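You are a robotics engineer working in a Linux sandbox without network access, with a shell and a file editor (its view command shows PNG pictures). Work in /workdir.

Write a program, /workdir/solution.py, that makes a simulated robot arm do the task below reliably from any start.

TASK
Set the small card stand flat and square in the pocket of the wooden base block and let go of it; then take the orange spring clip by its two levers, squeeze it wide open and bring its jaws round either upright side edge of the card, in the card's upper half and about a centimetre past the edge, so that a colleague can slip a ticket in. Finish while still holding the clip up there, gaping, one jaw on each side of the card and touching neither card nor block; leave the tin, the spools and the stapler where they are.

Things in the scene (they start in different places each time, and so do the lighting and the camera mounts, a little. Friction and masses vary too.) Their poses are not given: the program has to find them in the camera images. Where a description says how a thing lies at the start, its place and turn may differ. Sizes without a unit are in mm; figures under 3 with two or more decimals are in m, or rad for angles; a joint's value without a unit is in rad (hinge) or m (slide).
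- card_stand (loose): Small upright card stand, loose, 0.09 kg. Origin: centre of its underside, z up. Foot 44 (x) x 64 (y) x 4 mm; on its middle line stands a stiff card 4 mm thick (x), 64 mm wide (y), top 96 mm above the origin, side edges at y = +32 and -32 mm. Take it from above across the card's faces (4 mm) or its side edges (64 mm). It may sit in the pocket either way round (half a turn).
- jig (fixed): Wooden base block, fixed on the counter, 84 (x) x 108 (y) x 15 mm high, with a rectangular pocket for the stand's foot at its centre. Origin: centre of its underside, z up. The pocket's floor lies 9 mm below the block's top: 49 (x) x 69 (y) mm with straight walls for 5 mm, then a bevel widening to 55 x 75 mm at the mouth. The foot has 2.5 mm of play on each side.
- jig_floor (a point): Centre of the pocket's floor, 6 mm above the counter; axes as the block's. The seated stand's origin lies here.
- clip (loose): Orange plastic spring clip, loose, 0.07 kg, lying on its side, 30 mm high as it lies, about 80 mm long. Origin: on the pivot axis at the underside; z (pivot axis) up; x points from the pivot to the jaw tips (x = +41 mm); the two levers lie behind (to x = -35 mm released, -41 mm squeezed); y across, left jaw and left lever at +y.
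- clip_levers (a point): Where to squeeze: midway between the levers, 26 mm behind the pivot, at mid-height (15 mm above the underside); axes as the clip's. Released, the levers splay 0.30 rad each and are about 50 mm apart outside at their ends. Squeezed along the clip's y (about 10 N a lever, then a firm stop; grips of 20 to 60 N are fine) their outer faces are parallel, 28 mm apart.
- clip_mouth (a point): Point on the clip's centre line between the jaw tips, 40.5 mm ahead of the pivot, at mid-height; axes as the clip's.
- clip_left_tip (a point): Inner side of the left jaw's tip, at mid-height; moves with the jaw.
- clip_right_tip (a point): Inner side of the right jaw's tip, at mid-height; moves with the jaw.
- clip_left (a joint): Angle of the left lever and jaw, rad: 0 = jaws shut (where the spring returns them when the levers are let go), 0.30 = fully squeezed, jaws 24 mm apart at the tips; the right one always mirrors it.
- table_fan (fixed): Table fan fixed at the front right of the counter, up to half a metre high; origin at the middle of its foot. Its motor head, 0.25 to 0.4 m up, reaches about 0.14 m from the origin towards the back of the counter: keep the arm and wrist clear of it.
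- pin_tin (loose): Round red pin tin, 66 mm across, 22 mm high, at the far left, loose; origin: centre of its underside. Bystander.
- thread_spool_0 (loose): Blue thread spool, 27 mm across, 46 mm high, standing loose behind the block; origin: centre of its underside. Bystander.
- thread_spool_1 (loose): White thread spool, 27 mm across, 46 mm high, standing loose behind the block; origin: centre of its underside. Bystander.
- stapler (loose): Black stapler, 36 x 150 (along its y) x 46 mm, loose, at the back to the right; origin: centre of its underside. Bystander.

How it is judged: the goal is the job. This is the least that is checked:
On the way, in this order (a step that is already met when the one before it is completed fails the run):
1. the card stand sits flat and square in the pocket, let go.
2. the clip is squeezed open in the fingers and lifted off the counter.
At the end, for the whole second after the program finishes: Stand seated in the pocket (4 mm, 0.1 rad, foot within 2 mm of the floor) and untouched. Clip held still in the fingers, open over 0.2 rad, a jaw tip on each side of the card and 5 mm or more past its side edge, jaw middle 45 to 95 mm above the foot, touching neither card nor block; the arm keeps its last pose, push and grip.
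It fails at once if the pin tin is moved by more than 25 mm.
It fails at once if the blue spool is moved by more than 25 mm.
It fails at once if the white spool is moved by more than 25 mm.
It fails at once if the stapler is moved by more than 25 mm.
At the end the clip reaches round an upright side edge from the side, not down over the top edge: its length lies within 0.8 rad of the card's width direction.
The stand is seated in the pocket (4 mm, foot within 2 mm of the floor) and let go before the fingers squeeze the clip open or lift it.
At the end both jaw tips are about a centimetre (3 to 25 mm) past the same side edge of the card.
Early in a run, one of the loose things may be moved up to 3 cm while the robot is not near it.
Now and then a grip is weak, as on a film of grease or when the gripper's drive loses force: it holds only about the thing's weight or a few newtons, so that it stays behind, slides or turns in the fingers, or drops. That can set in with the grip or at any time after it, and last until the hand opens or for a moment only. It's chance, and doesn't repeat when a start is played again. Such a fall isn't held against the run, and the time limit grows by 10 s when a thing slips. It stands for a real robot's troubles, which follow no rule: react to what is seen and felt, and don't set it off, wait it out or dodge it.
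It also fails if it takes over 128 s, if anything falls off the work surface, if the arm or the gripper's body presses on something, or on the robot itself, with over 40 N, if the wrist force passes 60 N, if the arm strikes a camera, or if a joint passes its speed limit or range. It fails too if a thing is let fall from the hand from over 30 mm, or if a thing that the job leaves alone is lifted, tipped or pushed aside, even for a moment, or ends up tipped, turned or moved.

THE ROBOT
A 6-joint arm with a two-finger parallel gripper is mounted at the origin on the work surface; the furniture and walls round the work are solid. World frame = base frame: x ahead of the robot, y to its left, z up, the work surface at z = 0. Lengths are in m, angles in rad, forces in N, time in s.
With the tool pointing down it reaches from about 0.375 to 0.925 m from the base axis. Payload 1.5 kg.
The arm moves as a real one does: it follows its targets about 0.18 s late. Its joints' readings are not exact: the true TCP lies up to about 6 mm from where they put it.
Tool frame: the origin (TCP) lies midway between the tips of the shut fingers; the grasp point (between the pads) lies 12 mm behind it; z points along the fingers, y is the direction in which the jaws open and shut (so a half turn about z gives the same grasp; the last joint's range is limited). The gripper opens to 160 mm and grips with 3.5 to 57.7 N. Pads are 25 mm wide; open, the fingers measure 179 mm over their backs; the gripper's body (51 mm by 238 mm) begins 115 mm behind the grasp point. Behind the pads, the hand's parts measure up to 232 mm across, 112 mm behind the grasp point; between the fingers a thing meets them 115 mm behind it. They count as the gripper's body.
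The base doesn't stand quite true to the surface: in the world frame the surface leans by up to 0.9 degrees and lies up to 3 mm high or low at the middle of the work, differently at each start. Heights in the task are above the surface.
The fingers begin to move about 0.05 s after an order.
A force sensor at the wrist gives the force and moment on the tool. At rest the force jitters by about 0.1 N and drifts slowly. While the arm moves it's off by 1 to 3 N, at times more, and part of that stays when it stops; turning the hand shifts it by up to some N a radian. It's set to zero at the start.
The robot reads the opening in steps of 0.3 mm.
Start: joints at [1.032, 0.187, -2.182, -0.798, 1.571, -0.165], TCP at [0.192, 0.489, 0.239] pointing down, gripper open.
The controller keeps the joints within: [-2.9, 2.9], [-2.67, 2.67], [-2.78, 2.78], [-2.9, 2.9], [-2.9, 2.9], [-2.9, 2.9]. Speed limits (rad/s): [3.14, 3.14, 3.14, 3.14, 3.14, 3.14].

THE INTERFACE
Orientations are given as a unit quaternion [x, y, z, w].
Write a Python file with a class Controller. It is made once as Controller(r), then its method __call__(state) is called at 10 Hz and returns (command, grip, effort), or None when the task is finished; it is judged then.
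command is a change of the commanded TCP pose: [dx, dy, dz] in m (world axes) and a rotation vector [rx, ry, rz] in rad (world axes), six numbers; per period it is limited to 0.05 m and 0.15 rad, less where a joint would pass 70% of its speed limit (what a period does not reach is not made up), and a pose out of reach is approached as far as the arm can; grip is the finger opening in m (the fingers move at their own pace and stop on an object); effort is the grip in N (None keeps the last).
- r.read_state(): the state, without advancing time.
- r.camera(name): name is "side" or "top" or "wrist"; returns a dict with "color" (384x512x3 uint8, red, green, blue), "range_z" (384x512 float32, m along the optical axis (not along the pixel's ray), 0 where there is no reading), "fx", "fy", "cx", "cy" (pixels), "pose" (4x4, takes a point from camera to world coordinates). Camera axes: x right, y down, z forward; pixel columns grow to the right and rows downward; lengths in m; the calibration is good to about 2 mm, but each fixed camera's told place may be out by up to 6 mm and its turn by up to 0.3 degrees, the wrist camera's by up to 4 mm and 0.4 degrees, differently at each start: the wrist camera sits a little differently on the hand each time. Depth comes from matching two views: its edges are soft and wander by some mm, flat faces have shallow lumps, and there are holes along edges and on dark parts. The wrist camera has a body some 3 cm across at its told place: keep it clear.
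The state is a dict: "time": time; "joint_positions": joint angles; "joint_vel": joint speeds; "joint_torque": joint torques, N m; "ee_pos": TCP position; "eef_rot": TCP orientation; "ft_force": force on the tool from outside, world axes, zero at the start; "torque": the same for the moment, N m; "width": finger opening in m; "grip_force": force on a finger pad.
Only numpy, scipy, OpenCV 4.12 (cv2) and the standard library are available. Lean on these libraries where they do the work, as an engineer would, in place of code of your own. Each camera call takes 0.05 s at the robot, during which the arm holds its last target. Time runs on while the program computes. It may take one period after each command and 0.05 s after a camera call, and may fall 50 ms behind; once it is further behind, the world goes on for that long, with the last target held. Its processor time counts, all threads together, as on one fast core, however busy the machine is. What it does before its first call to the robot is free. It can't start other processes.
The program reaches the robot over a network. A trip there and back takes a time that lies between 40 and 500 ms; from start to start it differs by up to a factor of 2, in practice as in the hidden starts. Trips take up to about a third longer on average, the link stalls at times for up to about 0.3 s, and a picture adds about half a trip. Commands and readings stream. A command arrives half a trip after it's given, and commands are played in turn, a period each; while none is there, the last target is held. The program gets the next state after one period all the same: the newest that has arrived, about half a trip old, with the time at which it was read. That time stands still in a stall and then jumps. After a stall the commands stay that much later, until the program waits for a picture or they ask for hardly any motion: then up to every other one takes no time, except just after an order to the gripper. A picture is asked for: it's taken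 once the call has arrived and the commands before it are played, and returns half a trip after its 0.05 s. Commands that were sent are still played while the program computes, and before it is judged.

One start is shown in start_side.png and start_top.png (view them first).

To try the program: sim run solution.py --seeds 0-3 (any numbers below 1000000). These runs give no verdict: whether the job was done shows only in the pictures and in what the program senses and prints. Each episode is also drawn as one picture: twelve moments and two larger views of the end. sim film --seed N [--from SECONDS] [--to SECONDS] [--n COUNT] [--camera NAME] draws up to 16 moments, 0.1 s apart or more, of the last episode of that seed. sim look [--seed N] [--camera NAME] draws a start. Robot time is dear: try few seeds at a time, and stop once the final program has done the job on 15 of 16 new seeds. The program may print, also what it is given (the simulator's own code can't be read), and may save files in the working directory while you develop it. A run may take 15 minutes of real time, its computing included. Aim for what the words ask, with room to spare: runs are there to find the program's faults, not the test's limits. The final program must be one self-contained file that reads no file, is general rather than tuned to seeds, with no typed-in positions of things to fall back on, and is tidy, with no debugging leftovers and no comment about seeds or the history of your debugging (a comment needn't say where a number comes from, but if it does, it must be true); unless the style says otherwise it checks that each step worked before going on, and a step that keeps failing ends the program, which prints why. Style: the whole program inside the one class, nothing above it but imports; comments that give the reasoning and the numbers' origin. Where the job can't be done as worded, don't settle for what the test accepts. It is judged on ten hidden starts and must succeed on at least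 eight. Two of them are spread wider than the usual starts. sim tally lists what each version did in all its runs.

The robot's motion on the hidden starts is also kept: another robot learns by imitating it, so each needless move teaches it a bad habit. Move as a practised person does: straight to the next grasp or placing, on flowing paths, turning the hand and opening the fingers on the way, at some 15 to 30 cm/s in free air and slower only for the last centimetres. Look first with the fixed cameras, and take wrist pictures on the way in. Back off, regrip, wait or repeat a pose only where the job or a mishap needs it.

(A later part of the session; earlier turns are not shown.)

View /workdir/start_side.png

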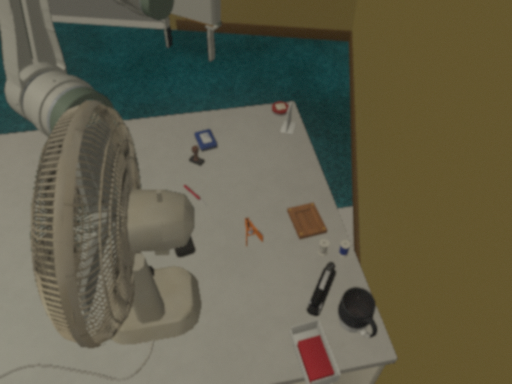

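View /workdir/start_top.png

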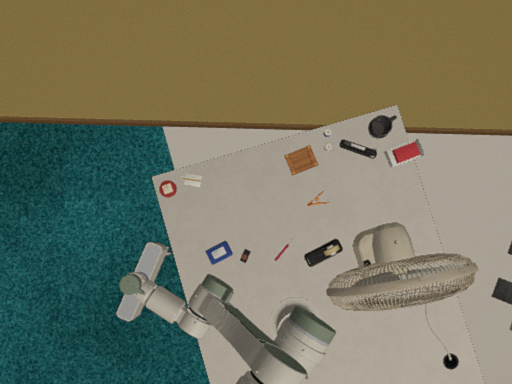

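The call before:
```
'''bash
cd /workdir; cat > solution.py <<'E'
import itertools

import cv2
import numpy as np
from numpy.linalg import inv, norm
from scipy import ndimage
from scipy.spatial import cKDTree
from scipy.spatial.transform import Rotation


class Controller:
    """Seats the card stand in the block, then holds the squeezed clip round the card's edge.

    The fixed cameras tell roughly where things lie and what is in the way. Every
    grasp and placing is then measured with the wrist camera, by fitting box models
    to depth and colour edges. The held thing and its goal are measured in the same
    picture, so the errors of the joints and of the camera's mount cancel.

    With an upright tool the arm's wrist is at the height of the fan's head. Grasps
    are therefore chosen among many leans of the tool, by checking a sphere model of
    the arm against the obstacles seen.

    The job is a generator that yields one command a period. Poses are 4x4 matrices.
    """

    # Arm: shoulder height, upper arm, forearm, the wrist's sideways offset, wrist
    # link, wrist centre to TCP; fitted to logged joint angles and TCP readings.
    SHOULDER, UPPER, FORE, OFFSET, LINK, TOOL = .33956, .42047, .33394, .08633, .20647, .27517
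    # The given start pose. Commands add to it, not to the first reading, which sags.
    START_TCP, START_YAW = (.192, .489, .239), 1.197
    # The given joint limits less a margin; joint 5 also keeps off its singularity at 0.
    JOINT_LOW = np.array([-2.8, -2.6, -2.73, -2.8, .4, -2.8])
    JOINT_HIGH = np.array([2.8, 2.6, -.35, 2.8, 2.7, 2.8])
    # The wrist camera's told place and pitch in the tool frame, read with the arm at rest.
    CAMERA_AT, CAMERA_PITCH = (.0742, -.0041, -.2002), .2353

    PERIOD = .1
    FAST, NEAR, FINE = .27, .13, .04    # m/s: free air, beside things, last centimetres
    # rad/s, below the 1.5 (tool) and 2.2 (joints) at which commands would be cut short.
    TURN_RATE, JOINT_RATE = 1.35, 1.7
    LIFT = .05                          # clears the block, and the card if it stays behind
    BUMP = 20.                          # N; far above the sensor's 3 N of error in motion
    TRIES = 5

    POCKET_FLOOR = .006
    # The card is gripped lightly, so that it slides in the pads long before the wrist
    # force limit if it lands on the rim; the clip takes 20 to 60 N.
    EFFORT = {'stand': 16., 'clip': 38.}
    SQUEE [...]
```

View /workdir/pics/m.png

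```text
000 2.14s b[0.5  0.03 2.62] c[ 0.65 -0.02 -1.31] s[0.51 0.3  0.13] 7492 16713 | 0.14s w4 lean  1 az  -77 roll -0.00 n=19 r 0.0 0.0 0.0 | 0.17s w28 lean  1 az  -77 roll -0.00 n=26 r 0.0 0.0 0.0
001 2.17s b[0.41 0.12 0.39] c[ 0.54 -0.22  2.09] s[0.56 0.31 2.49] 7615 17634 | 0.18s w4 lean  1 az    0 roll -0.01 n=20 r 0.0 0.0 0.0 | 0.26s w28 lean 32 az  100 roll -0.21 n=23 r 0.0 0.0 0.0
006 2.74s b[0.53 0.06 3.01] c[0.52 0.28 0.39] s[ 0.57 -0.15  3.01] 7240 16137 | 0.17s w4 lean 10 az   80 roll 0.01 n=32 r 0.0 0.0 0.0 | 0.50s w28 lean  0 az  -10 roll -0.00 n=24 r 0.0 0.0 0.0
008 2.63s b[0.5  0.16 0.26] c[0.37 0.42 1.31] s[ 0.52 -0.27  1.96] 7579 16748 | 0.18s w4 lean 40 az   23 roll -0.00 n=35 r 0.0 0.0 0.0 | 1.54s w28 lean 10 az   74 roll -0.00 n=28 r 0.0 0.0 0.0
009 2.87s b[0.49 0.03 0.26] c[ 0.37  0.43 -2.62] s[ 0.62 -0.2   0.65] 7373 19226 | 0.19s w4 lean 20 az  -51 roll 0.01 n=35 r 0.0 0.0 0.0 | 0.19s w28 lean 31 az   30 roll 0.00 n=24 r 0.0 0.0 0.0
010 2.10s b[0.47 0.05 2.75] c[ 0.48 -0.21  0.65] s[0.44 0.27 1.18] 7658 16899 | 0.16s w4 lean  1 az  -38 roll -0.00 n=17 r 0.0 0.0 0.0 | 0.19s w28 lean 40 az   37 roll 0.01 n=18 r 0.0 0.1 0.0
011 2.46s b[0.53 0.   2.62] c[ 0.46  0.21 -1.96] s[ 0.59 -0.14  0.52] 7434 19377 | 0.22s w4 lean 10 az  120 roll -0.00 n=32 r 0.0 0.0 0.0 | 0.21s w28 lean  0 az  133 roll -0.01 n=17 r 0.0 0.0 0.0
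012 2.70s b[0.51 0.11 2.88] c[ 0.52 -0.18  0.  ] s[0.53 0.34 2.75] 7442 16022 | 0.18s w4 lean  1 az  153 roll 0.01 n=19 r 0.0 0.0 0.0 | 0.16s w28 lean 39 az    0 roll 0.01 n=19 r 0.0 0.0 0.0
013 2.05s b[0.6  0.09 2.88] c[ 0.46 -0.24  3.01] s[0.56 0.24 0.92] 7405 18942 | 0.18s w4 lean  1 az  -37 roll 0.00 n=21 r 0.0 0.0 0.0 | 1.61s w28 lean 40 az   -8 roll -0.00 n=22 r 0.0 0.5 0.0
014 2.50s b[ 0.47 -0.01  0.39] c[0.42 0.41 1.18] s[ 0.64 -0.19  1.83] 7689 15965 | 0.17s w4 lean 20 az   16 roll 0.01 n=35 r 0.0 0.0 0.0 | 0.15s w28 lean  1 az  135 roll 0.01 n=23 r 0.0 0.0 0.0
015 1.95s b[0.48 0.03 2.75] c[ 0.46  0.35 -0.13] s[ 0.48 -0.22  0.79] 7126 17241 | 0.17s w64 lean 29 az   44 roll -0.01 n=33 r 0.0 0.0 0.0 | 0.18s w28 lean  1 az  -93 roll -0.01 n=20 r 0.0 0.0 0.0
016 2.61s b[0.55 0.03 3.01] c[ 0.62 -0.12 -3.01] s[0.53 0.24 0.  ] 7517 17237 | 0.16s w4 lean  0 az   93 roll 0.00 n=20 r 0.0 0.0 0.0 | 1.68s w28 lean  0 az   93 roll 0.01 n=18 r 0.1 0.0 0.0
017 2.02s b[ 0.5  -0.02  3.01] c[0.52 0.22 0.79] s[ 0.44 -0.13  1.18] 7404 14536 | 0.14s w4 lean 40 az  -23 roll -0.01 n=30 r 0.0 0.1 0.0 | 0.42s w28 lean  1 az -105 roll -0.01 n=17 r 0.0 0.0 0.0
018 2.71s b[0.57 0.01 2.75] c[ 0.59  0.18 -1.96] s[ 0.66 -0.19  0.79] 7864 15145 | 0.17s w4 lean 10 az  -49 roll -0.01 n=35 r 0.0 0.0 0.0 | 0.18s w28 lean 11 az -115 roll -0.01 n=16 r 0.0 0.0 0.0
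019 2.30s b[0.51 0.03 2.75] c[0.48 0.44 2.23] s[ 0.6  -0.13  1.18] 7561 16844 | 0.15s w4 lean 10 az  -27 roll -0.01 n=32 r 0.0 0.1 0.0 | 0.76s w28 lean 10 az  132 roll 0.01 n=23 r 0.0 0.0 0.0
020 2.43s b[0.43 0.12 0.13] c[0.53 0.24 1.57] s[ 0.57 -0.15  2.23] 7978 16279 | 0.20s w4 lean 10 az   43 roll 0.02 n=32 r 0.0 0.0 0.0 | 0.39s w28 lean 21 az   91 roll 0.01 n=14 r 0.2 0.0 0.0
021 2.68s b[0.55 0.09 2.75] c[0.55 0.33 0.13] s[ 0.55 -0.12  2.75] 7326 17071 | 0.18s w4 lean 10 az   65 roll -0.01 n=31 r 0.0 0.0 0.0 | 0.21s w28 lean  1 az   19 roll 0.00 n=18 r 0.0 0.0 0.0
022 2.25s b[0.53 0.09 0.13] c[ 0.58  0.34 -0.65] s[ 0.57 -0.04  1.96] 7464 16338 | 0.17s w4 lean  0 az   14 roll -0.00 n=29 r 0.0 0.0 0.0 | 0.20s w28 lean 30 az  142 roll -0.01 n=19 r 0.0 0.0 0.0
023 2.86s b[0.54 0.15 2.75] c[ 0.46 -0.22  0.92] s[0.5  0.41 0.39] 7497 16635 | 0.18s w4 lean  0 az  128 roll 0.00 n=17 r 0.0 0.0 0.0 | 0.18s w28 lean 40 az   53 roll 0.01 n=23 r 0.0 0.0 0.0
024 2.75s b[ 0.44 -0.01  0.13] c[ 0.46 -0.2  -2.09] s[0.47 0.4  0.92] 7354 17267 | 0.15s w4 lean 20 az  145 roll -0.02 n=18 r 0.0 0.0 0.1 | 0.77s w28 lean 29 az   60 roll -0.00 n=14 r 0.0 1.9 0.0
025 2.05s b[ 0.6  -0.07  3.01] c[ 0.42 -0.19 -2.23] s[0.53 0.17 0.65] 7180 17118 | 0.14s w4 lean  1 az   18 roll 0.01 n=22 r 0.0 0.0 0.0 | 0.22s w28 lean 31 az   52 roll 0.01 n=15 r 0.1 0.0 0.0
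026 1.98s b[ 0.46 -0.03  0.13] c[ 0.43  0.32 -0.26] s[ 0.59 -0.06  1.18] 7210 17780 | 0.14s w4 lean 10 az  157 roll 0.00 n=30 r 0.0 0.0 0.1 | 0.15s w28 lean  0 az   43 roll 0.00 n=22 r 0.1 0.0 0.0
027 2.45s b[0.44 0.05 3.01] c[ 0.58 -0.24  2.49] s[0.38 0.43 1.31] 7528 16493 | 0.15s w4 lean 10 az  168 roll -0.01 n=15 r 0.0 0.0 0.0 | 0.87s w28 lean 32 az  124 roll 0.19 n=21 r 0.1 0.4 0.5
```

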